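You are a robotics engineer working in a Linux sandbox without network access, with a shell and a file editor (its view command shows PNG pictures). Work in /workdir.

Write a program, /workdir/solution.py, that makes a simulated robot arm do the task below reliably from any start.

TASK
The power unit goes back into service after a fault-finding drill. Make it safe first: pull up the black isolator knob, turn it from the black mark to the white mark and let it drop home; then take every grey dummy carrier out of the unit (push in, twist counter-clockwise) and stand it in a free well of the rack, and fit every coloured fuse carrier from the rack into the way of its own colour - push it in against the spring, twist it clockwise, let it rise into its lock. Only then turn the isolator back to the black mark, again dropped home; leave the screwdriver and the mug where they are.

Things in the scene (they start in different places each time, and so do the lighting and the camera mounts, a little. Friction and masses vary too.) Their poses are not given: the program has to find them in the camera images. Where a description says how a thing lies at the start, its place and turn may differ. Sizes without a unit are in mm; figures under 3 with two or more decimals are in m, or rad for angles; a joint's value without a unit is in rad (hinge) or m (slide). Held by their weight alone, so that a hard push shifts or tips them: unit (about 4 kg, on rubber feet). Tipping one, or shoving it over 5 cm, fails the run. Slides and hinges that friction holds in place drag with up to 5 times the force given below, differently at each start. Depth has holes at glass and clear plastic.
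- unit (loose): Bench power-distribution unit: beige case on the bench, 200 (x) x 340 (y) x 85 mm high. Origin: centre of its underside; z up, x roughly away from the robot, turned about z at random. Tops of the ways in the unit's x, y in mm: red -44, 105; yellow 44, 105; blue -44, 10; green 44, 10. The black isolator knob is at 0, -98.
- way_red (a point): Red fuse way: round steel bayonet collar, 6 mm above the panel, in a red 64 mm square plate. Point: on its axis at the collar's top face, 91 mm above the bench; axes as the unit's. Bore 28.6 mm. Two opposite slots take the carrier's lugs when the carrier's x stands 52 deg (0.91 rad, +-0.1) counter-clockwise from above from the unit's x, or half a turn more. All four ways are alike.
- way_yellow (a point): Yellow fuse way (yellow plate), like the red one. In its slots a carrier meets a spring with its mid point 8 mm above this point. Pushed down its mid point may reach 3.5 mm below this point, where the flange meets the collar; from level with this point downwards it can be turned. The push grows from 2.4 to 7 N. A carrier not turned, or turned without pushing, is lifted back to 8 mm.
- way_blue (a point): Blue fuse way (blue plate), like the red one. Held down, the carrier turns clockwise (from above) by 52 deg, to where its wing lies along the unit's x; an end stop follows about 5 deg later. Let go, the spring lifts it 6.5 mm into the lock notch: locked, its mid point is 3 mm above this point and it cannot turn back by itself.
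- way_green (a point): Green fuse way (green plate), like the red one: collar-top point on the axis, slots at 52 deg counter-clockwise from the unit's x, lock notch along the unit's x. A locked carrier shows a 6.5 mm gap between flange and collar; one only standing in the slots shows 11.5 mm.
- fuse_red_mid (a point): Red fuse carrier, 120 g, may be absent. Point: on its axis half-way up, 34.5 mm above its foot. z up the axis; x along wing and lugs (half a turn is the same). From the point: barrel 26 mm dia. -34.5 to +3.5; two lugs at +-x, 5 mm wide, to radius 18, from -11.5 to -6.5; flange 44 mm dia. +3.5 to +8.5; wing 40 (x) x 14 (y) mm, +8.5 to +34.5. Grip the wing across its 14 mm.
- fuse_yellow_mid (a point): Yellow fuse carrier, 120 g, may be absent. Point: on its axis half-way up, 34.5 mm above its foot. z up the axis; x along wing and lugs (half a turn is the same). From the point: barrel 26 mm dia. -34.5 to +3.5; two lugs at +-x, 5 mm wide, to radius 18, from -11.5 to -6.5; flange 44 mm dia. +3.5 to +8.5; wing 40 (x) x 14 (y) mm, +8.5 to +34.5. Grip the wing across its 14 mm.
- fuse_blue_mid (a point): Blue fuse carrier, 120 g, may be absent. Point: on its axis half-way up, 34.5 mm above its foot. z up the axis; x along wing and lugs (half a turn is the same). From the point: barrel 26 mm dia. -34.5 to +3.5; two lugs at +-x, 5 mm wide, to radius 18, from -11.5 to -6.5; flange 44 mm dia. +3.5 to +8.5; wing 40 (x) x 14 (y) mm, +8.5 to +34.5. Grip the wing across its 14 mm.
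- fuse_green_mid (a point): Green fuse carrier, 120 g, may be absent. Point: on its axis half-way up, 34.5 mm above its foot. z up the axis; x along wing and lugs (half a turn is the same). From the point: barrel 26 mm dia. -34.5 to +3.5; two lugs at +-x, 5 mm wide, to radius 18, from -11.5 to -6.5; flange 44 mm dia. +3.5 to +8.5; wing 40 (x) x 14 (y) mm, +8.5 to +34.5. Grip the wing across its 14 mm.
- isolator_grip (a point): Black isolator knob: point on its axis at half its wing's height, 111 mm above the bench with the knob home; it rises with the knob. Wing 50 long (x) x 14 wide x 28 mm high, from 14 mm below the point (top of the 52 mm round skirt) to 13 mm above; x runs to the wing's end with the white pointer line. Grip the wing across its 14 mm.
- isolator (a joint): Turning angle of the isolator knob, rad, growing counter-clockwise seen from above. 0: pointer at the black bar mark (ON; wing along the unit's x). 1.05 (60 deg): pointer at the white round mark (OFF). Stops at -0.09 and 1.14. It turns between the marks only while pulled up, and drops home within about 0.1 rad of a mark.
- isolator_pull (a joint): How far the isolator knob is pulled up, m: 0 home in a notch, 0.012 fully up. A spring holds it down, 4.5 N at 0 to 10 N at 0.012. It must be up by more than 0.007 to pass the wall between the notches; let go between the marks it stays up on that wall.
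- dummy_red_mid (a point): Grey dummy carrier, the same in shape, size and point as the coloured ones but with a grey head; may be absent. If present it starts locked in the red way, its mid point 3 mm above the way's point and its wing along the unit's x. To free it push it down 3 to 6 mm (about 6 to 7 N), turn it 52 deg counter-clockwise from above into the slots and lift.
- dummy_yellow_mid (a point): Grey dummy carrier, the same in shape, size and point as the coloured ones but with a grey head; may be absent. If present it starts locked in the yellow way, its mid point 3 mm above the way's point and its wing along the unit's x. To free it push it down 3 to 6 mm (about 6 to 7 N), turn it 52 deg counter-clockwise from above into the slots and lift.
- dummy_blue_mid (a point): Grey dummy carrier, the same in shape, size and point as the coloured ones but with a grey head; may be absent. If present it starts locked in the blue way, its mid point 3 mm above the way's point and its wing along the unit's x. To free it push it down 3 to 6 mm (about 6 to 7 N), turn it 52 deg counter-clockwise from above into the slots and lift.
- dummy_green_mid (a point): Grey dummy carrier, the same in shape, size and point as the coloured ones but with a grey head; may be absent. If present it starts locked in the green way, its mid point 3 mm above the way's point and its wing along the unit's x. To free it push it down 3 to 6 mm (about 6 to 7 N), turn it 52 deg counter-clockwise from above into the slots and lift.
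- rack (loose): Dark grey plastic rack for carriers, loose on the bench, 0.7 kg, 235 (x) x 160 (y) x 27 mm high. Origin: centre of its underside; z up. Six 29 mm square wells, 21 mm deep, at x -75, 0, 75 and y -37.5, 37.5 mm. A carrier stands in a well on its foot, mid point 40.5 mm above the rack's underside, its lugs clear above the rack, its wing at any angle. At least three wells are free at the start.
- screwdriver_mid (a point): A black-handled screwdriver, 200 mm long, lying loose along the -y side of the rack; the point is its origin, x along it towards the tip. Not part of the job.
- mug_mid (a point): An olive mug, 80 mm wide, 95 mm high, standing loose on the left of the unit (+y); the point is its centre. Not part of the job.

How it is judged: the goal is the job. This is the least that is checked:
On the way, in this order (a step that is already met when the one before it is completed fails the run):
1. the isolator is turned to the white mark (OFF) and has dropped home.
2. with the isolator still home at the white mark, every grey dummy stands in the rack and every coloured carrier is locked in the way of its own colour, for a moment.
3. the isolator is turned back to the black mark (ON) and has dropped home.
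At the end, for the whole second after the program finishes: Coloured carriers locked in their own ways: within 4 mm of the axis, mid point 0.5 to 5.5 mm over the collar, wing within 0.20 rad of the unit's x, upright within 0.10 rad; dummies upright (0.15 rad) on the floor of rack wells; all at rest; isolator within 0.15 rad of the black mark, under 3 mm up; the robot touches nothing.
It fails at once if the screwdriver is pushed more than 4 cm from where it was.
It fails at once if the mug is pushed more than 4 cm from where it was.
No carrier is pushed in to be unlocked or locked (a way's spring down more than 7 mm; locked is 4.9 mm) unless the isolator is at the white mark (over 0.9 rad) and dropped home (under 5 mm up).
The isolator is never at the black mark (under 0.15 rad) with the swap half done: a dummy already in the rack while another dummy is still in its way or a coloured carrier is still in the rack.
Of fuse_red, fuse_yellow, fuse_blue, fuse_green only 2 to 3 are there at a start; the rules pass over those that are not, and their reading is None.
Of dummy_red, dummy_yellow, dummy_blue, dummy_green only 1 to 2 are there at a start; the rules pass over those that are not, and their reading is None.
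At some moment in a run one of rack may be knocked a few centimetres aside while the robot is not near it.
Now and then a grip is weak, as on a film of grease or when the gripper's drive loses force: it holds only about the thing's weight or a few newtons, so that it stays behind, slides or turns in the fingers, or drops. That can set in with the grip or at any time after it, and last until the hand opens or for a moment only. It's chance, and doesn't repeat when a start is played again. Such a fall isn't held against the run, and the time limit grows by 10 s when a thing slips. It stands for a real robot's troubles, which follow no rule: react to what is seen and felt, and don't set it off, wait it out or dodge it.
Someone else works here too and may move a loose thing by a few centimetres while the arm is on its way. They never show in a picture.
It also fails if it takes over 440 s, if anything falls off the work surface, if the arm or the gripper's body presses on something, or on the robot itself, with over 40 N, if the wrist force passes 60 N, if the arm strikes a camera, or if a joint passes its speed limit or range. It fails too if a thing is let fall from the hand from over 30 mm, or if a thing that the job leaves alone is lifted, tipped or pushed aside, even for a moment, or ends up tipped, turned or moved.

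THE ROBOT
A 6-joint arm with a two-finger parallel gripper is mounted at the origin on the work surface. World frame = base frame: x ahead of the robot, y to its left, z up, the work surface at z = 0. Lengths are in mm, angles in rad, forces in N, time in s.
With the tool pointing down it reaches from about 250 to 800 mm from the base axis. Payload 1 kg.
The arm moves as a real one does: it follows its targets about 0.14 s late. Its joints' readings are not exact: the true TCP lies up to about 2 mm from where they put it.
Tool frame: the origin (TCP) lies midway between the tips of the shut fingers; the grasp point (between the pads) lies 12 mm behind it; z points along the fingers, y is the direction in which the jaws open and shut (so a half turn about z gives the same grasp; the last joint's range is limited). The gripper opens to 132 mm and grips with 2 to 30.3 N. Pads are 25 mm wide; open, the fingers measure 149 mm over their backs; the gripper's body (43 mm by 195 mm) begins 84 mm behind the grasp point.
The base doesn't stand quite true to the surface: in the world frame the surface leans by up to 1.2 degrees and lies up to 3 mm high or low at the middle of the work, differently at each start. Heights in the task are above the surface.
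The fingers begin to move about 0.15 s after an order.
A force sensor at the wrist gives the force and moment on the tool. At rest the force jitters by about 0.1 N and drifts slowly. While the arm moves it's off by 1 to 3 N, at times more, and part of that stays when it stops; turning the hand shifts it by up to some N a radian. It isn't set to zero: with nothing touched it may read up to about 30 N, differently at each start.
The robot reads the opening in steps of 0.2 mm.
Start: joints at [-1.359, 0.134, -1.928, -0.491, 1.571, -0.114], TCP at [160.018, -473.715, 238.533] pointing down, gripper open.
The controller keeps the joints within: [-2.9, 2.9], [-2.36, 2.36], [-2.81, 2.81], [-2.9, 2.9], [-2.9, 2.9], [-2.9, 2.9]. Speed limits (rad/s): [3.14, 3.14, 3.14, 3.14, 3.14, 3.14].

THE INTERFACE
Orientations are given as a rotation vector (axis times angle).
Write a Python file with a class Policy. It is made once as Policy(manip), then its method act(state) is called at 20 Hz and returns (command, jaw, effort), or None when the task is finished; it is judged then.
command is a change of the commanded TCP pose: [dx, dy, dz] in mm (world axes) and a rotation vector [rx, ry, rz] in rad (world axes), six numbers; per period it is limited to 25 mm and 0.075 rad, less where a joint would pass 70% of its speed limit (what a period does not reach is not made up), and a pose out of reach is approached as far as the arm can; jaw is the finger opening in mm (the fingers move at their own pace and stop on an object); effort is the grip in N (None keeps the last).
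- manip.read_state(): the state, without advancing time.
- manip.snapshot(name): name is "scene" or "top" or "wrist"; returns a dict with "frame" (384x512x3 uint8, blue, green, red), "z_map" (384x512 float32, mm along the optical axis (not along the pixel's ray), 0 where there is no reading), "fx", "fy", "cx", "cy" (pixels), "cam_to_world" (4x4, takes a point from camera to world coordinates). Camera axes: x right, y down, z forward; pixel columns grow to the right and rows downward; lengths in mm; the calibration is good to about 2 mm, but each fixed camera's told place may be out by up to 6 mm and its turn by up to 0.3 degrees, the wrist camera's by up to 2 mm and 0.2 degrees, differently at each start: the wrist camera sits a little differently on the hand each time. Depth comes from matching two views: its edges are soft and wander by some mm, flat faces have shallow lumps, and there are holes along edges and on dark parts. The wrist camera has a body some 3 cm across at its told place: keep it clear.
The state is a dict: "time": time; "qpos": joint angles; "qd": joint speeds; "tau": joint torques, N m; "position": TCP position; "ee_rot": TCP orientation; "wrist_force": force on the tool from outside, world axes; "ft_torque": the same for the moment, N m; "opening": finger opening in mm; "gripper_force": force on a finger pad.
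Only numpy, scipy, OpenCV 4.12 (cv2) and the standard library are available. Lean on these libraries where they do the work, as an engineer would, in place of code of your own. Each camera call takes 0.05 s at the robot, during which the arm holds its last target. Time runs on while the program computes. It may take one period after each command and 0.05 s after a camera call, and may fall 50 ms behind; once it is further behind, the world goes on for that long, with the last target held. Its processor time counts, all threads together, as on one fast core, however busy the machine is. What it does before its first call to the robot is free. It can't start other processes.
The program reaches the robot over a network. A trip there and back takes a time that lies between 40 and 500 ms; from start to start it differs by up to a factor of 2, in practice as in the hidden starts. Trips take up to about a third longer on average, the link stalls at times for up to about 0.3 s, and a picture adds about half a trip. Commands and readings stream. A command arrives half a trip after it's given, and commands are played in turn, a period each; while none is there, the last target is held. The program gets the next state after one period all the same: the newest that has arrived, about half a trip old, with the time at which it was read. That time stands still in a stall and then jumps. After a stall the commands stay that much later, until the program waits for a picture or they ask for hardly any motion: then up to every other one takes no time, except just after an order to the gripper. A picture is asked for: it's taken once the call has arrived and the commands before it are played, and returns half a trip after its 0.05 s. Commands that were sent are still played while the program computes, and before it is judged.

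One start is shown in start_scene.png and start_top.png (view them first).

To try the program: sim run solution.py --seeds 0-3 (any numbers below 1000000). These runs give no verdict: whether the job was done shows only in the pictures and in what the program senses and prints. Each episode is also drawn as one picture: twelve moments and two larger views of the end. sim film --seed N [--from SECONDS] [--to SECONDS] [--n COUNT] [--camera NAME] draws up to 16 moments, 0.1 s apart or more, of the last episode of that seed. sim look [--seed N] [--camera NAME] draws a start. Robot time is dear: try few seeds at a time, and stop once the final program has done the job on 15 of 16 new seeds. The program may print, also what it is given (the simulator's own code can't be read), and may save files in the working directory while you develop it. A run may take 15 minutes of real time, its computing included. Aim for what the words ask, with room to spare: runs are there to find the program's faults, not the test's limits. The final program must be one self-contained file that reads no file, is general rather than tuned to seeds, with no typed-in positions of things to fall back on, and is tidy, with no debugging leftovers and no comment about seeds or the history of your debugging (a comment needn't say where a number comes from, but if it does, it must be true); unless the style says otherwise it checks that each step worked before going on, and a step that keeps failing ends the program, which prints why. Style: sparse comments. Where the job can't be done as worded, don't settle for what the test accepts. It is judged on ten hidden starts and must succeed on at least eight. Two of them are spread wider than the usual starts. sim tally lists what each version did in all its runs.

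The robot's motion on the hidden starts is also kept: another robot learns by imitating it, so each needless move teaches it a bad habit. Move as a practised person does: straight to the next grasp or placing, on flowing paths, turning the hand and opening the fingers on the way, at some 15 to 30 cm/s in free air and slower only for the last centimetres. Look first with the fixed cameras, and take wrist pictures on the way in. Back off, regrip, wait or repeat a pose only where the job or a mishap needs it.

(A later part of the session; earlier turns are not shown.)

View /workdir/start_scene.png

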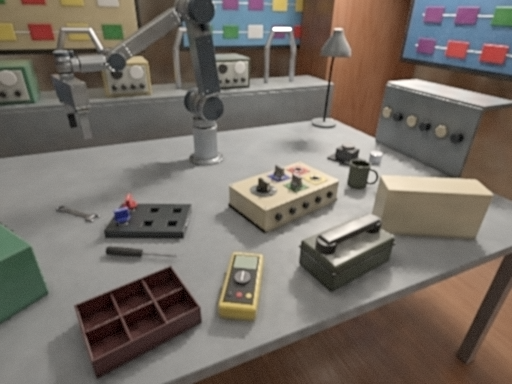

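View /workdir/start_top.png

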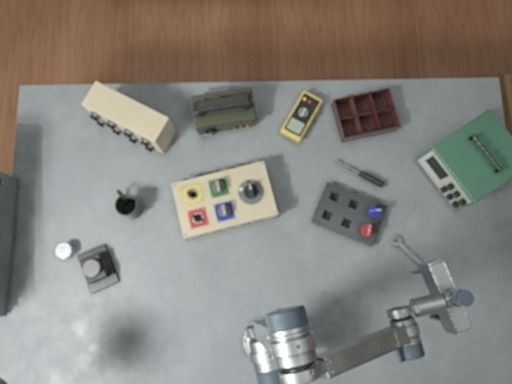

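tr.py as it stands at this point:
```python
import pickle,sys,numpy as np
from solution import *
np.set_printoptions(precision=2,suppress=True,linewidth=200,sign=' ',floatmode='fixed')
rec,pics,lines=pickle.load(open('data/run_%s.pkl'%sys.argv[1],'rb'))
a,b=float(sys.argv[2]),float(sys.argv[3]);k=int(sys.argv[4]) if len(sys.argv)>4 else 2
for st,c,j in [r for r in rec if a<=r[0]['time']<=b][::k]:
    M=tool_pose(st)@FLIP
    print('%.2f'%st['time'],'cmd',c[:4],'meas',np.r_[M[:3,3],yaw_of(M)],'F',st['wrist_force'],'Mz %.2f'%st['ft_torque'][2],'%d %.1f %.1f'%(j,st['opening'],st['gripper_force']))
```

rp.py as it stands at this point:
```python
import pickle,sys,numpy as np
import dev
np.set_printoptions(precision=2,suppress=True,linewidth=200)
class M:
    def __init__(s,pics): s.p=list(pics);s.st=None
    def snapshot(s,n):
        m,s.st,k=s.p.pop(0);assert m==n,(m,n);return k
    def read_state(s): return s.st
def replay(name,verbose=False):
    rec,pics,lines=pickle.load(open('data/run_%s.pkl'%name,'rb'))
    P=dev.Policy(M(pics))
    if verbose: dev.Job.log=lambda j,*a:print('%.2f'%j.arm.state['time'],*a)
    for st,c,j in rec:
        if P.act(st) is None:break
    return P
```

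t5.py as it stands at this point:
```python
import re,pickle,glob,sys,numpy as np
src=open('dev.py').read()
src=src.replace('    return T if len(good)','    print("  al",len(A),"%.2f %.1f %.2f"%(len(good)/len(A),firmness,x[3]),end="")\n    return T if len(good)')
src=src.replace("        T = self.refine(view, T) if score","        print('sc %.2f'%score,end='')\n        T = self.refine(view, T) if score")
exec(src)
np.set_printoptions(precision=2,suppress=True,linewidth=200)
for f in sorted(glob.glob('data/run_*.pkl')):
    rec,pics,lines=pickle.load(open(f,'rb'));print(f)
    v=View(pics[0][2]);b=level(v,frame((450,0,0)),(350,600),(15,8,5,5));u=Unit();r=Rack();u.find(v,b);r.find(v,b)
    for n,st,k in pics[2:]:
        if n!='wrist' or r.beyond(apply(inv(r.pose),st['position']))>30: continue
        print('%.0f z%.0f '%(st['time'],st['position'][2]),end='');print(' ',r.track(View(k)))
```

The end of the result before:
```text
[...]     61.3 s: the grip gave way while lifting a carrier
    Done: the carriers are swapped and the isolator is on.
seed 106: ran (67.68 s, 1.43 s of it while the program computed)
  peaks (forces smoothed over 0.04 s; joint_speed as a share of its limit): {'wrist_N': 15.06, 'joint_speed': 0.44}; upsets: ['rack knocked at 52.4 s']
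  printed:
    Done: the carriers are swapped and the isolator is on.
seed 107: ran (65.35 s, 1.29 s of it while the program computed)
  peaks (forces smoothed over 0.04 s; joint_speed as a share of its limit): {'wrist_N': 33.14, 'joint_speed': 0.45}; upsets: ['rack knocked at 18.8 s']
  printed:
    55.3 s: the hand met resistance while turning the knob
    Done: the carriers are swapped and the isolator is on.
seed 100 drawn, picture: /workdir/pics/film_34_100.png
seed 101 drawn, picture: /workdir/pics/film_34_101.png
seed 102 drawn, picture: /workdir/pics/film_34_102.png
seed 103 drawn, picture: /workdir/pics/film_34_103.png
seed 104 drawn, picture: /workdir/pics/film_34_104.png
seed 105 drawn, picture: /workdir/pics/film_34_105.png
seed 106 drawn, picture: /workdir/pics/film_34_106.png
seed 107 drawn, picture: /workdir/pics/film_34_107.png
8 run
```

```bash
cd /workdir; python3 -c "
import cv2,numpy as np
I=[cv2.imread('pics/film_34_%d.png'%i)[675:] for i in range(100,108)]
I=[np.hstack([cv2.resize(i[:,:600],(420,315)),cv2.resize(i[110:335,720:1060],(476,315),interpolation=cv2.INTER_CUBIC)]) for i in I]
cv2.imwrite('a.png',np.vstack([np.hstack(I[i:i+2]) for i in range(0,8,2)]))"; rm data/*; sim run dbg.py --seeds 107; f=$(ls data/*.txt); tail -22 $f; n=$(basename $f .txt); python3 tr.py ${n#run_} 53.2 57 1
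```

View /workdir/a.png

```text
seed 107: ran (65.42 s, 1.49 s of it while the program computed)
  peaks (forces smoothed over 0.04 s; joint_speed as a share of its limit): {'wrist_N': 33.16, 'joint_speed': 0.45}; upsets: ['rack knocked at 18.8 s']
  printed:
    55.4 s: the hand met resistance while turning the knob
    Done: the carriers are swapped and the isolator is on.
    /workdir/data/run_744
seed 107 drawn, picture: /workdir/pics/film_35_107.png
1 run
42.53 STEP fit_fuse [] blue []
45.98 grip [ -0.13   0.61 -10.54] -0.018 [2.27 0.22] 0.87 3076
45.98 track unit [468.66  87.16  85.29] 0.1483 [-7.71 12.76]
45.98 knob [-0.12  3.55 -0.51] 1.0619527853659276
50.93 STEP turn_knob [0.0] None []
53.11 offset [1.24 0.28 0.33]
53.11 track unit [468.67  86.78  85.68] 0.1475 [-8.01 12.68]
53.11 seat yellow yellow True [-1.16  0.6  -0.13] -0.007 [ 0.02 -0.2 ] 0.89
53.11 seat blue blue True [-1.25  0.32 -0.24] -0.006 [-0.02  0.24] 0.9
53.11 knob [ 0.4   3.25 -0.55] 1.0597324851965357
55.33 grasp 13.908 29.99622792005539 [ 0.22  0.84 -0.04]
55.38 trouble the hand met resistance while turning the knob
56.16 STEP turn_knob [0.0] None []
57.43 track unit [467.53  86.9   85.59] 0.1471 [-5.84 12.62]
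57.43 seat blue blue True [-1.37  0.54 -0.22] -0.01 [0.16 0.22] 0.92
57.43 knob [ 0.77  2.65 -0.35] 1.0556369405173527
59.58 grasp 13.908 29.993847906589508 [0.23 0.13 0.26]
60.67 pull 9.219106078093258 12
62.52 STEP inspect_knob [] None []
63.67 track unit [468.04  86.08  85.48] 0.1486 [-6.59 10.67]
63.67 seat blue blue True [-1.14  0.36 -0.43] 0.003 [-0.32 -0.48] 0.91
63.67 knob [ 2.01  1.12 -0.38] 0.005592920179743999
53.33 cmd [ 490.55   86.82  175.35    1.21] meas [ 491.23   88.66  177.15    1.21] F [-2.47  8.35  3.26] Mz 0.02 36 36.1 0.0
53.33 cmd [ 490.33   83.75  174.09    1.21] meas [ 491.23   88.66  177.15    1.21] F [-2.47  8.35  3.26] Mz 0.02 36 36.1 0.0
53.34 cmd [ 489.97   78.64  171.99    1.21] meas [ 491.16   88.64  177.02    1.21] F [-2.49  8.38  3.12] Mz 0.02 36 36.1 0.0
53.39 cmd [ 489.48   71.78  169.17    1.21] meas [ 490.96   88.57  176.70    1.21] F [-2.63  8.49  3.23] Mz 0.02 36 36.1 0.0
53.44 cmd [ 488.92   63.89  165.94    1.21] meas [ 490.85   88.53  176.48    1.21] F [-2.60  8.36  3.11] Mz 0.02 36 36.1 0.0
53.54 cmd [ 488.34   55.71  162.58    1.21] meas [ 490.78   88.49  176.28    1.21] F [-2.32  8.46  3.26] Mz 0.02 36 36.1 0.0
53.59 cmd [ 487.76   47.53  159.23    1.21] meas [ 490.76   88.48  176.22    1.21] F [-2.23  8.53  3.27] Mz 0.02 36 36.1 0.0
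53.67 cmd [ 487.18   39.34  155.87    1.21] meas [ 490.73   88.47  176.15    1.21] F [-2.21  8.36  3.06] Mz 0.02 36 36.1 0.0
53.73 cmd [ 486.60   31.16  152.51    1.21] meas [ 490.71   88.46  176.11    1.21] F [-2.54  8.53  3.30] Mz 0.01 36 36.1 0.0
53.77 cmd [ 486.02   22.98  149.15    1.21] meas [ 490.70   88.45  176.08    1.21] F [-2.48  8.36  3.07] Mz 0.02 36 36.1 0.0
53.83 cmd [ 485.44   14.79  145.80    1.21] meas [ 490.71   88.32  176.04    1.21] F [-2.46  8.33  3.42] Mz 0.01 36 36.1 0.0
53.88 cmd [ 484.88    6.91  142.40    1.21] meas [ 490.75   87.79  175.87    1.21] F [-2.12  8.73  3.32] Mz 0.03 36 36.1 0.0
53.92 cmd [ 484.38    0.04  138.89    1.21] meas [ 490.75   86.37  175.36    1.21] F [-2.32  9.70  4.32] Mz 0.02 36 36.1 0.0
53.98 cmd [484.00  -5.09 135.17   1.21] meas [ 490.65   83.56  174.26    1.21] F [-2.06  9.15  3.85] Mz 0.02 36 36.1 0.0
54.02 cmd [483.75  -8.18 131.20   1.21] meas [ 490.36   79.04  172.41    1.21] F [-2.44  8.91  3.49] Mz 0.01 36 36.1 0.0
54.08 cmd [483.61  -9.53 127.02   1.21] meas [ 489.86   72.99  169.82    1.21] F [-2.90  8.51  4.22] Mz 0.02 36 36.1 0.0
54.12 cmd [483.53  -9.86 122.73   1.21] meas [ 489.33   67.04  167.25    1.21] F [-2.23  8.68  3.91] Mz 0.02 36 36.1 0.0
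54.14 cmd [483.48  -9.90 118.48   1.21] meas [ 488.98   63.21  165.61    1.21] F [-2.75  8.72  3.73] Mz 0.04 36 36.1 0.0
54.19 cmd [483.43  -9.93 114.52   1.21] meas [ 488.30   55.23  162.22    1.21] F [-2.92  8.36  2.60] Mz 0.02 36 36.1 0.0
54.24 cmd [483.38  -9.96 111.06   1.21] meas [ 487.67   47.07  158.84    1.21] F [-1.55  8.20  2.90] Mz 0.03 36 36.1 0.0
54.32 cmd [483.35  -9.98 108.19   1.21] meas [ 486.78   34.78  153.83    1.21] F [-2.75  9.00  4.90] Mz 0.03 36 36.1 0.0
54.37 cmd [483.32 -10.00 105.81   1.21] meas [ 486.20   26.60  150.50    1.21] F [-1.94  9.02  4.18] Mz 0.04 36 36.1 0.0
54.42 cmd [483.29 -10.02 103.80   1.21] meas [ 485.62   18.50  147.15    1.21] F [-2.69 10.17  2.53] Mz 0.02 36 36.1 0.0
54.47 cmd [483.27 -10.03 102.12   1.21] meas [ 485.05   10.75  143.76    1.21] F [-3.36  7.60  1.53] Mz 0.02 36 36.1 0.0
54.52 cmd [483.26 -10.04 100.87   1.21] meas [ 484.56    3.81  140.30    1.21] F [-2.15  8.15  2.71] Mz 0.02 36 36.1 0.0
54.57 cmd [483.25 -10.04 100.12   1.21] meas [484.21  -1.78 136.71   1.20] F [-2.62  8.21  3.82] Mz 0.01 0 36.1 0.0
54.62 cmd [483.24 -10.05  99.80   1.21] meas [483.98  -5.73 132.91   1.20] F [-2.84  7.30  3.87] Mz 0.01 0 36.1 0.0
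54.67 cmd [483.24 -10.05  99.73   1.21] meas [483.81  -8.07 128.89   1.20] F [-2.28  7.99  4.07] Mz 0.01 0 36.1 0.0
54.72 cmd [483.24 -10.05  99.73   1.21] meas [483.66  -9.19 124.70   1.21] F [-2.75  8.03  2.88] Mz 0.01 0 36.1 0.0
54.77 cmd [483.24 -10.05  99.73   1.21] meas [483.50  -9.58 120.48   1.21] F [-3.48  8.79  2.60] Mz 0.01 0 36.1 0.0
54.82 cmd [483.24 -10.05  99.73   1.21] meas [483.34  -9.63 116.43   1.21] F [-3.62  8.11  2.57] Mz 0.01 0 36.1 0.0
54.87 cmd [483.24 -10.05  99.73   1.21] meas [483.19  -9.61 112.76   1.21] F [-3.10  8.63  3.07] Mz 0.01 0 36.1 0.0
54.91 cmd [483.24 -10.05  99.73   1.21] meas [483.11  -9.60 110.10   1.21] F [-2.72  8.98  2.15] Mz 0.02 0 36.1 0.0
54.93 cmd [483.24 -10.05  99.73   1.21] meas [483.09  -9.59 108.69   1.21] F [-1.55  8.66  3.05] Mz 0.02 0 36.1 0.0
54.98 cmd [483.24 -10.05  99.73   1.21] meas [483.10  -9.59 106.26   1.21] F [-2.74  8.69  3.20] Mz 0.01 0 36.1 0.0
55.03 cmd [483.24 -10.05  99.73   1.21] meas [483.15  -9.60 104.26   1.21] F [-2.49  8.39  3.37] Mz 0.01 0 36.1 0.0
55.12 cmd [483.24 -10.05  99.73   1.21] meas [483.17  -9.60 101.60   1.21] F [-2.58  8.47  3.14] Mz 0.02 0 36.1 0.0
55.17 cmd [483.24 -10.05  99.73   1.21] meas [483.17  -9.60 100.73   1.21] F [-2.36  8.35  3.15] Mz 0.02 0 35.1 0.0
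55.23 cmd [483.24 -10.05  99.73   1.21] meas [483.20  -9.73 100.25   1.21] F [-2.33  8.28  3.16] Mz 0.02 0 27.8 0.0
55.27 cmd [483.24 -10.05  99.73   1.21] meas [483.26  -9.88 100.06   1.21] F [-2.06  8.36  3.30] Mz 0.02 0 17.4 0.0
55.33 cmd [483.25 -10.05  99.80   1.21] meas [482.53  -9.55  99.69   1.21] F [-20.82  13.97  30.85] Mz -0.01 0 13.9 30.0
55.38 cmd [483.25 -10.05  99.80   1.21] meas [482.58  -9.56  99.71   1.21] F [-21.82  13.83  29.56] Mz -0.01 56 13.9 30.0
55.40 cmd [483.25 -10.05  99.80   1.21] meas [482.58  -9.55  99.72   1.21] F [-21.71  13.94  29.43] Mz -0.01 56 13.9 30.0
55.45 cmd [483.25 -10.05  99.80   1.21] meas [482.58  -9.56  99.71   1.21] F [-22.03  13.71  29.52] Mz -0.02 56 13.9 30.0
55.50 cmd [483.25 -10.05  99.80   1.21] meas [482.58  -9.56  99.71   1.21] F [-21.82  13.77  29.49] Mz -0.01 56 13.9 30.0
55.57 cmd [483.25 -10.05  99.80   1.21] meas [482.58  -9.56  99.71   1.21] F [-21.90  13.75  29.50] Mz -0.02 56 13.9 30.0
55.62 cmd [483.25 -10.05  99.80   1.21] meas [482.58  -9.56  99.71   1.21] F [-21.86  13.77  29.48] Mz -0.01 56 13.9 30.0
55.67 cmd [483.25 -10.05 100.05   1.21] meas [482.58  -9.56  99.72   1.21] F [-22.07  13.89  29.53] Mz -0.01 56 13.9 30.0
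55.72 cmd [483.26 -10.04 101.15   1.21] meas [482.58  -9.56  99.71   1.21] F [-21.69  13.71  29.54] Mz -0.01 56 13.9 30.0
55.77 cmd [483.30 -10.02 103.70   1.21] meas [482.58  -9.56  99.72   1.21] F [-21.88  13.81  29.74] Mz -0.01 56 13.9 30.0
55.82 cmd [483.35  -9.98 107.95   1.21] meas [482.58  -9.56  99.71   1.21] F [-21.94  13.75  29.65] Mz -0.01 56 13.9 30.0
55.88 cmd [483.42  -9.94 113.65   1.21] meas [482.58  -9.56  99.71   1.21] F [-21.88  13.92  29.72] Mz -0.00 56 13.9 30.0
55.93 cmd [483.50  -9.88 120.18   1.21] meas [482.58  -9.56  99.71   1.21] F [-21.80  13.95  29.57] Mz -0.02 56 13.9 30.0
55.98 cmd [483.59  -9.83 126.94   1.21] meas [482.49  -9.81  99.41   1.21] F [-2.18  7.47  1.64] Mz 0.02 56 16.7 0.0
56.02 cmd [483.67  -9.78 133.62   1.21] meas [482.68  -9.91  99.54   1.21] F [-1.62  7.92  3.11] Mz 0.02 56 22.1 0.0
56.02 cmd [483.76  -9.72 140.23   1.21] meas [482.68  -9.91  99.54   1.21] F [-1.62  7.92  3.11] Mz 0.02 56 22.1 0.0
56.02 cmd [483.84  -9.67 146.54   1.21] meas [482.68  -9.91  99.54   1.21] F [-1.62  7.92  3.11] Mz 0.02 56 22.1 0.0
56.06 cmd [483.91  -9.63 152.00   1.21] meas [482.72  -9.94  99.57   1.21] F [-2.21  8.31  3.25] Mz 0.02 56 30.6 0.0
56.11 cmd [483.96  -9.60 156.07   1.21] meas [482.70  -9.95  99.56   1.21] F [-2.48  8.29  3.07] Mz 0.02 56 42.1 0.0
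56.16 cmd [483.99  -9.58 158.72   1.21] meas [482.69  -9.96  99.55   1.21] F [-2.44  8.21  2.95] Mz 0.01 36 51.1 0.0
56.28 cmd [484.02  -9.56 160.71   1.21] meas [482.60  -9.95  99.49   1.21] F [-2.14  7.91  3.16] Mz 0.01 36 55.6 0.0
56.38 cmd [484.05  -9.54 163.13   1.21] meas [481.24  -9.77  99.04   1.21] F [-2.25  8.72  3.17] Mz 0.02 36 56.0 0.0
56.42 cmd [484.09  -9.51 166.56   1.21] meas [480.86  -9.72  99.83   1.21] F [-2.64  8.68  2.35] Mz 0.02 36 56.0 0.0
56.48 cmd [484.14  -9.48 170.50   1.21] meas [480.69  -9.70 102.06   1.21] F [-2.68  7.01  2.88] Mz 0.02 36 56.0 0.0
56.49 cmd [484.18  -9.45 173.93   1.21] meas [480.74  -9.70 103.24   1.21] F [-2.60  7.25  2.22] Mz 0.01 36 56.0 0.0
56.54 cmd [484.21  -9.44 176.11   1.21] meas [481.23  -9.77 108.11   1.21] F [-3.03  7.01  2.71] Mz 0.01 36 56.0 0.0
56.59 cmd [484.22  -9.43 177.05   1.21] meas [481.97  -9.87 114.32   1.21] F [-2.41  8.10  2.69] Mz 0.03 36 56.0 0.0
56.64 cmd [484.22  -9.43 177.27   1.21] meas [482.53  -9.94 120.98   1.21] F [-2.32  8.62  2.35] Mz 0.02 36 56.0 0.0
56.73 cmd [484.21  -9.43 176.96   1.21] meas [483.05 -10.01 133.21   1.21] F [-3.04  8.08  2.52] Mz 0.02 36 56.0 0.0
```

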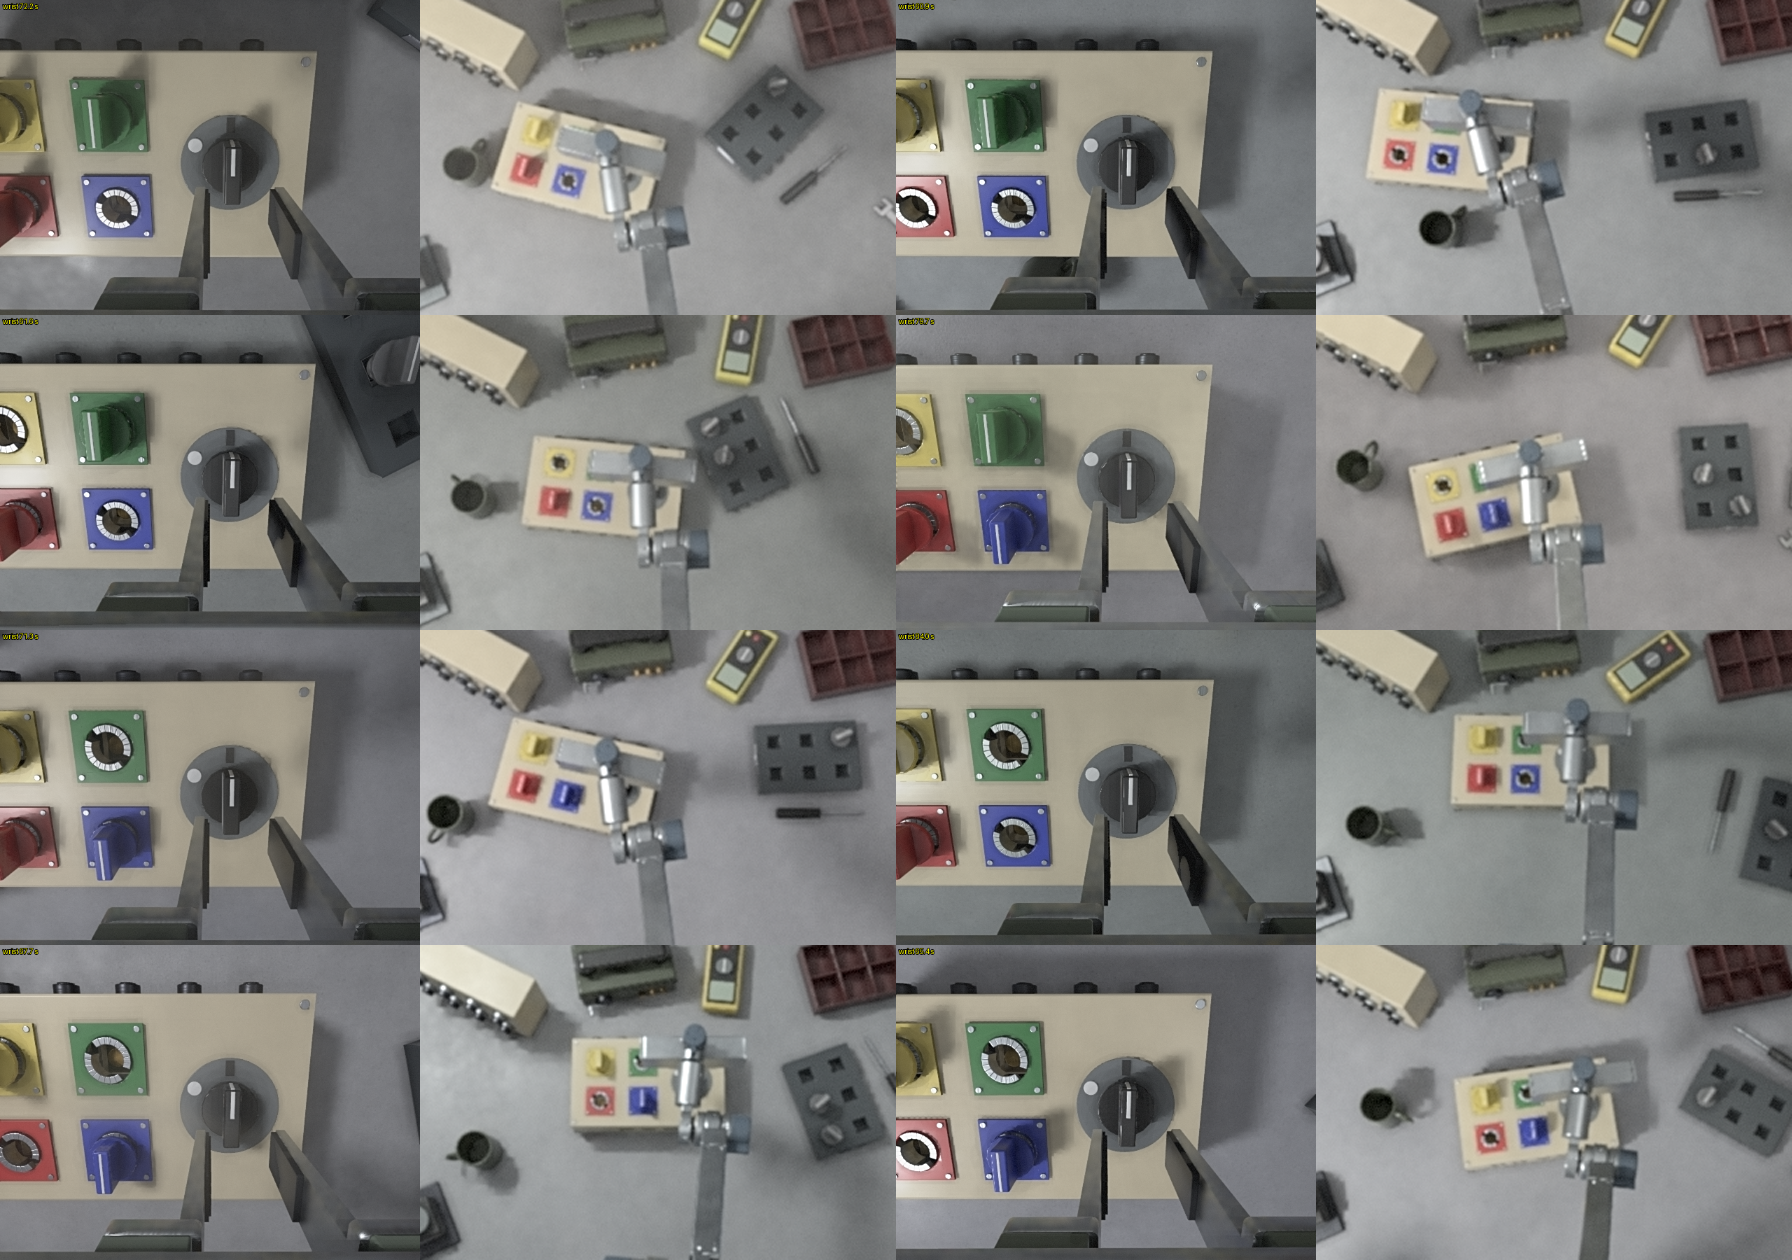

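```bash
cd /workdir; cat > t6.py <<'E'
from rp import *
from dev import *
import glob
old=Job.survey
def sv(self,view,box):
    ok=old(self,view,box)
    if box is self.unit and view.shows(box.pose,KNOB,0,39):
        a=np.arange(0,6.28,.05);n=np.c_[np.cos(a),np.sin(a),0*a];T=box.at(KNOB,2)
        st=np.arange(36,50,.25);g=cv2.cvtColor(view.bgr,cv2.COLOR_BGR2GRAY).astype('f4')
        pr=view.sample(g,T,n[:,None]*st[:,None]);hid=view.sample(view.points(T)[...,2],T,n[:,None]*st[:,None],0)
        k=np.isfinite(pr).all(1)&~(hid>5).any(1);d=np.diff(cv2.blur(pr[k],(3,1)),axis=1);w=np.maximum(d-.4*d.max(1,keepdims=True),0);r=w@(st[:-1]+.125)/w.sum(1)
        A=np.c_[n[k,:2],np.ones(k.sum())];x=least_squares(lambda x:A@x-r,[0,0,42],loss='cauchy',f_scale=.2).x
        print('%.1f'%self.arm.state['time'],'hand',apply(inv(T),view.tool[:3,3]),'yaw %.2f'%self.arm.goal[3],'plates',T[:3,3],'dial',x,k.sum(),'%.2f'%np.median(abs(A@x-r)),apply(T,(x[0],x[1],0)))
    return ok
Job.survey=sv
for f in glob.glob('data/run_*.pkl'):
    print(f)
    try: replay(f[9:-4])
    except Exception as e: print(repr(e))
E
python3 t6.py; grep -E "grasp" data/*.txt; python3 tr.py 744 5.8 7 1;python3 tr.py 744 59.2 59.9 1
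```

```text
data/run_744.pkl
4.7 hand [-1.51 -7.68 96.07] yaw 0.14 plates [482.77 -10.9   87.9 ] dial [-0.03  0.61 45.8 ] 105 0.11 [482.65 -10.31  87.89]
11.6 hand [-21.59 104.74  98.7 ] yaw 0.15 plates [483.46 -10.56  88.16] dial [ 0.16  1.03 46.01] 115 0.13 [483.47  -9.51  88.15]
46.0 hand [-42.94 105.35  88.79] yaw 1.06 plates [483.17  -9.74  87.85] dial [-0.51  1.58 46.3 ] 79 0.12 [482.43  -8.26  87.85]
53.1 hand [18.94 97.9  94.56] yaw 1.21 plates [483.1  -10.14  88.28] dial [ 0.37  1.49 46.28] 58 0.12 [483.24  -8.61  88.26]
55.4 s: the hand met resistance while turning the knob
57.4 hand [ 1.23 -0.84 85.76] yaw 1.21 plates [481.92 -10.03  87.97] dial [ 0.21  0.8  45.87] 96 0.10 [482.02  -9.21  87.97]
63.7 hand [ 0.4  -0.05 87.86] yaw 0.15 plates [482.57 -10.83  87.96] dial [ 0.07  0.6  45.81] 96 0.16 [482.55 -10.22  87.96]
Done: the carriers are swapped and the isolator is on.
6.53 grasp 13.908 29.915631115436554 [0.37 1.2  0.42]
13.90 grasp 13.908 29.955443143844604 [ 0.11 -0.06  0.3 ]
28.19 grasp 13.908 29.91607367992401 [ 0.11 -0.12  0.35]
42.21 grasp 13.908 29.929473996162415 [ 0.17 -0.05  0.43]
55.33 grasp 13.908 29.99622792005539 [ 0.22  0.84 -0.04]
59.58 grasp 13.908 29.993847906589508 [0.23 0.13 0.26]
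5.83 cmd [482.89 -10.83  99.61   0.16] meas [485.23 -12.28 138.93   0.15] F [-0.05  6.59  2.49] Mz -0.23 0 36.1 0.0
5.94 cmd [482.89 -10.83  99.61   0.16] meas [484.71 -11.48 127.09   0.16] F [ 2.01  7.37  2.41] Mz -0.24 0 36.1 0.0
5.99 cmd [482.89 -10.83  99.61   0.16] meas [484.68 -11.38 122.56   0.16] F [ 1.24  7.11  3.81] Mz -0.25 0 36.1 0.0
6.01 cmd [482.89 -10.83  99.61   0.16] meas [484.66 -11.34 121.14   0.16] F [ 1.43  7.09  4.00] Mz -0.23 0 36.1 0.0
6.05 cmd [482.89 -10.83  99.61   0.16] meas [484.55 -11.24 117.71   0.16] F [-0.06  6.99  2.90] Mz -0.25 0 36.1 0.0
6.10 cmd [482.89 -10.83  99.61   0.16] meas [484.23 -11.12 113.88   0.16] F [-0.13  6.92  3.04] Mz -0.23 0 36.1 0.0
6.15 cmd [482.89 -10.83  99.61   0.16] meas [483.86 -11.00 110.51   0.16] F [ 0.84  7.16  2.35] Mz -0.24 0 36.1 0.0
6.25 cmd [482.89 -10.83  99.61   0.16] meas [483.41 -10.85 105.37   0.16] F [ 0.49  6.93  3.31] Mz -0.23 0 36.1 0.0
6.30 cmd [482.89 -10.83  99.61   0.16] meas [483.30 -10.80 103.50   0.16] F [-0.70  6.61  3.30] Mz -0.24 0 36.1 0.0
6.33 cmd [482.89 -10.83  99.61   0.16] meas [483.25 -10.78 102.72   0.16] F [-0.54  6.86  3.59] Mz -0.24 0 36.1 0.0
6.38 cmd [482.89 -10.83  99.61   0.16] meas [483.16 -10.74 101.48   0.16] F [-0.09  6.80  3.30] Mz -0.25 0 36.1 0.0
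6.42 cmd [482.89 -10.83  99.61   0.16] meas [483.10 -10.71 100.67   0.16] F [ 0.14  6.80  3.62] Mz -0.25 0 33.3 0.0
6.47 cmd [482.89 -10.83  99.61   0.16] meas [483.08 -10.70 100.24   0.16] F [ 0.04  6.58  3.18] Mz -0.24 0 24.5 0.0
6.53 cmd [482.89 -10.83  99.68   0.16] meas [483.07  -9.58 100.02   0.16] F [-5.21 12.58  9.27] Mz -0.30 0 13.9 29.9
6.58 cmd [482.92 -10.82  99.98   0.16] meas [483.08  -9.56 100.02   0.16] F [-4.78 10.19 10.25] Mz -0.31 0 13.9 29.9
6.63 cmd [482.97 -10.82 100.69   0.16] meas [483.08  -9.57 100.02   0.16] F [-4.82 10.16  9.97] Mz -0.31 0 13.9 29.9
6.68 cmd [483.07 -10.82 101.86   0.16] meas [483.08  -9.56 100.02   0.16] F [-4.88 10.35  9.84] Mz -0.31 0 13.9 29.9
6.73 cmd [483.19 -10.81 103.43   0.16] meas [483.08  -9.57 100.02   0.16] F [-4.87 10.11  9.89] Mz -0.31 0 13.9 29.9
6.78 cmd [483.33 -10.81 105.24   0.16] meas [483.08  -9.57 100.02   0.16] F [-5.01 10.30 10.19] Mz -0.31 0 13.9 29.9
6.85 cmd [483.48 -10.80 107.12   0.16] meas [483.08  -9.56 100.02   0.16] F [-4.98 10.40 10.05] Mz -0.32 0 13.9 29.9
6.90 cmd [483.63 -10.79 109.00   0.16] meas [483.08  -9.56 100.02   0.16] F [-5.07 10.15  9.99] Mz -0.31 0 13.9 29.9
6.95 cmd [483.77 -10.79 110.81   0.16] meas [483.08  -9.56 100.02   0.16] F [-4.95 10.22 10.01] Mz -0.31 0 13.9 29.9
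6.96 cmd [483.90 -10.78 112.38   0.16] meas [483.08  -9.57 100.02   0.16] F [-4.80 10.14 10.10] Mz -0.31 0 13.9 29.9
6.96 cmd [483.99 -10.78 113.56   0.16] meas [483.08  -9.57 100.02   0.16] F [-4.80 10.14 10.10] Mz -0.31 0 13.9 29.9
59.23 cmd [482.07  -9.97  99.62   1.20] meas [482.05  -8.76 105.61   1.21] F [-2.22  9.23  3.32] Mz 0.02 0 36.1 0.0
59.28 cmd [482.07  -9.97  99.62   1.20] meas [482.03  -8.92 103.61   1.20] F [-2.01  8.63  3.55] Mz 0.02 0 36.1 0.0
59.33 cmd [482.07  -9.97  99.62   1.20] meas [482.03  -9.15 102.09   1.20] F [-2.22  8.95  3.08] Mz 0.02 0 36.1 0.0
59.38 cmd [482.07  -9.97  99.62   1.20] meas [482.03  -9.37 101.00   1.20] F [-2.37  8.62  3.59] Mz 0.02 0 36.1 0.0
59.43 cmd [482.07  -9.97  99.62   1.20] meas [482.03  -9.56 100.33   1.20] F [-2.15  8.10  3.39] Mz 0.01 0 32.0 0.0
59.48 cmd [482.07  -9.97  99.62   1.20] meas [482.07  -9.70 100.02   1.20] F [-2.51  8.53  3.61] Mz 0.02 0 22.9 0.0
59.52 cmd [482.07  -9.97  99.62   1.20] meas [482.09  -9.72  99.90   1.20] F [-7.78  9.25  9.04] Mz 0.08 0 13.9 14.6
59.58 cmd [482.08  -9.96  99.69   1.20] meas [482.04  -9.70  99.88   1.20] F [-5.95  9.06  7.93] Mz 0.07 0 13.9 30.0
59.62 cmd [482.10  -9.96 100.00   1.20] meas [482.04  -9.70  99.88   1.20] F [-6.12  9.16  8.14] Mz 0.06 0 13.9 30.0
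59.66 cmd [482.16  -9.96 100.70   1.20] meas [482.04  -9.70  99.88   1.20] F [-6.18  8.97  8.12] Mz 0.06 0 13.9 30.0
59.66 cmd [482.25  -9.96 101.88   1.20] meas [482.04  -9.70  99.88   1.20] F [-6.18  8.97  8.12] Mz 0.06 0 13.9 30.0
59.71 cmd [482.38  -9.95 103.46   1.20] meas [482.04  -9.71  99.88   1.20] F [-6.25  9.17  7.87] Mz 0.07 0 13.9 30.0
59.76 cmd [482.52  -9.95 105.28   1.20] meas [482.04  -9.70  99.89   1.20] F [-6.27  9.37  7.84] Mz 0.07 0 13.9 30.0
59.81 cmd [482.67  -9.94 107.16   1.20] meas [482.04  -9.70  99.88   1.20] F [-6.33  9.22  7.90] Mz 0.07 0 13.9 30.0
```

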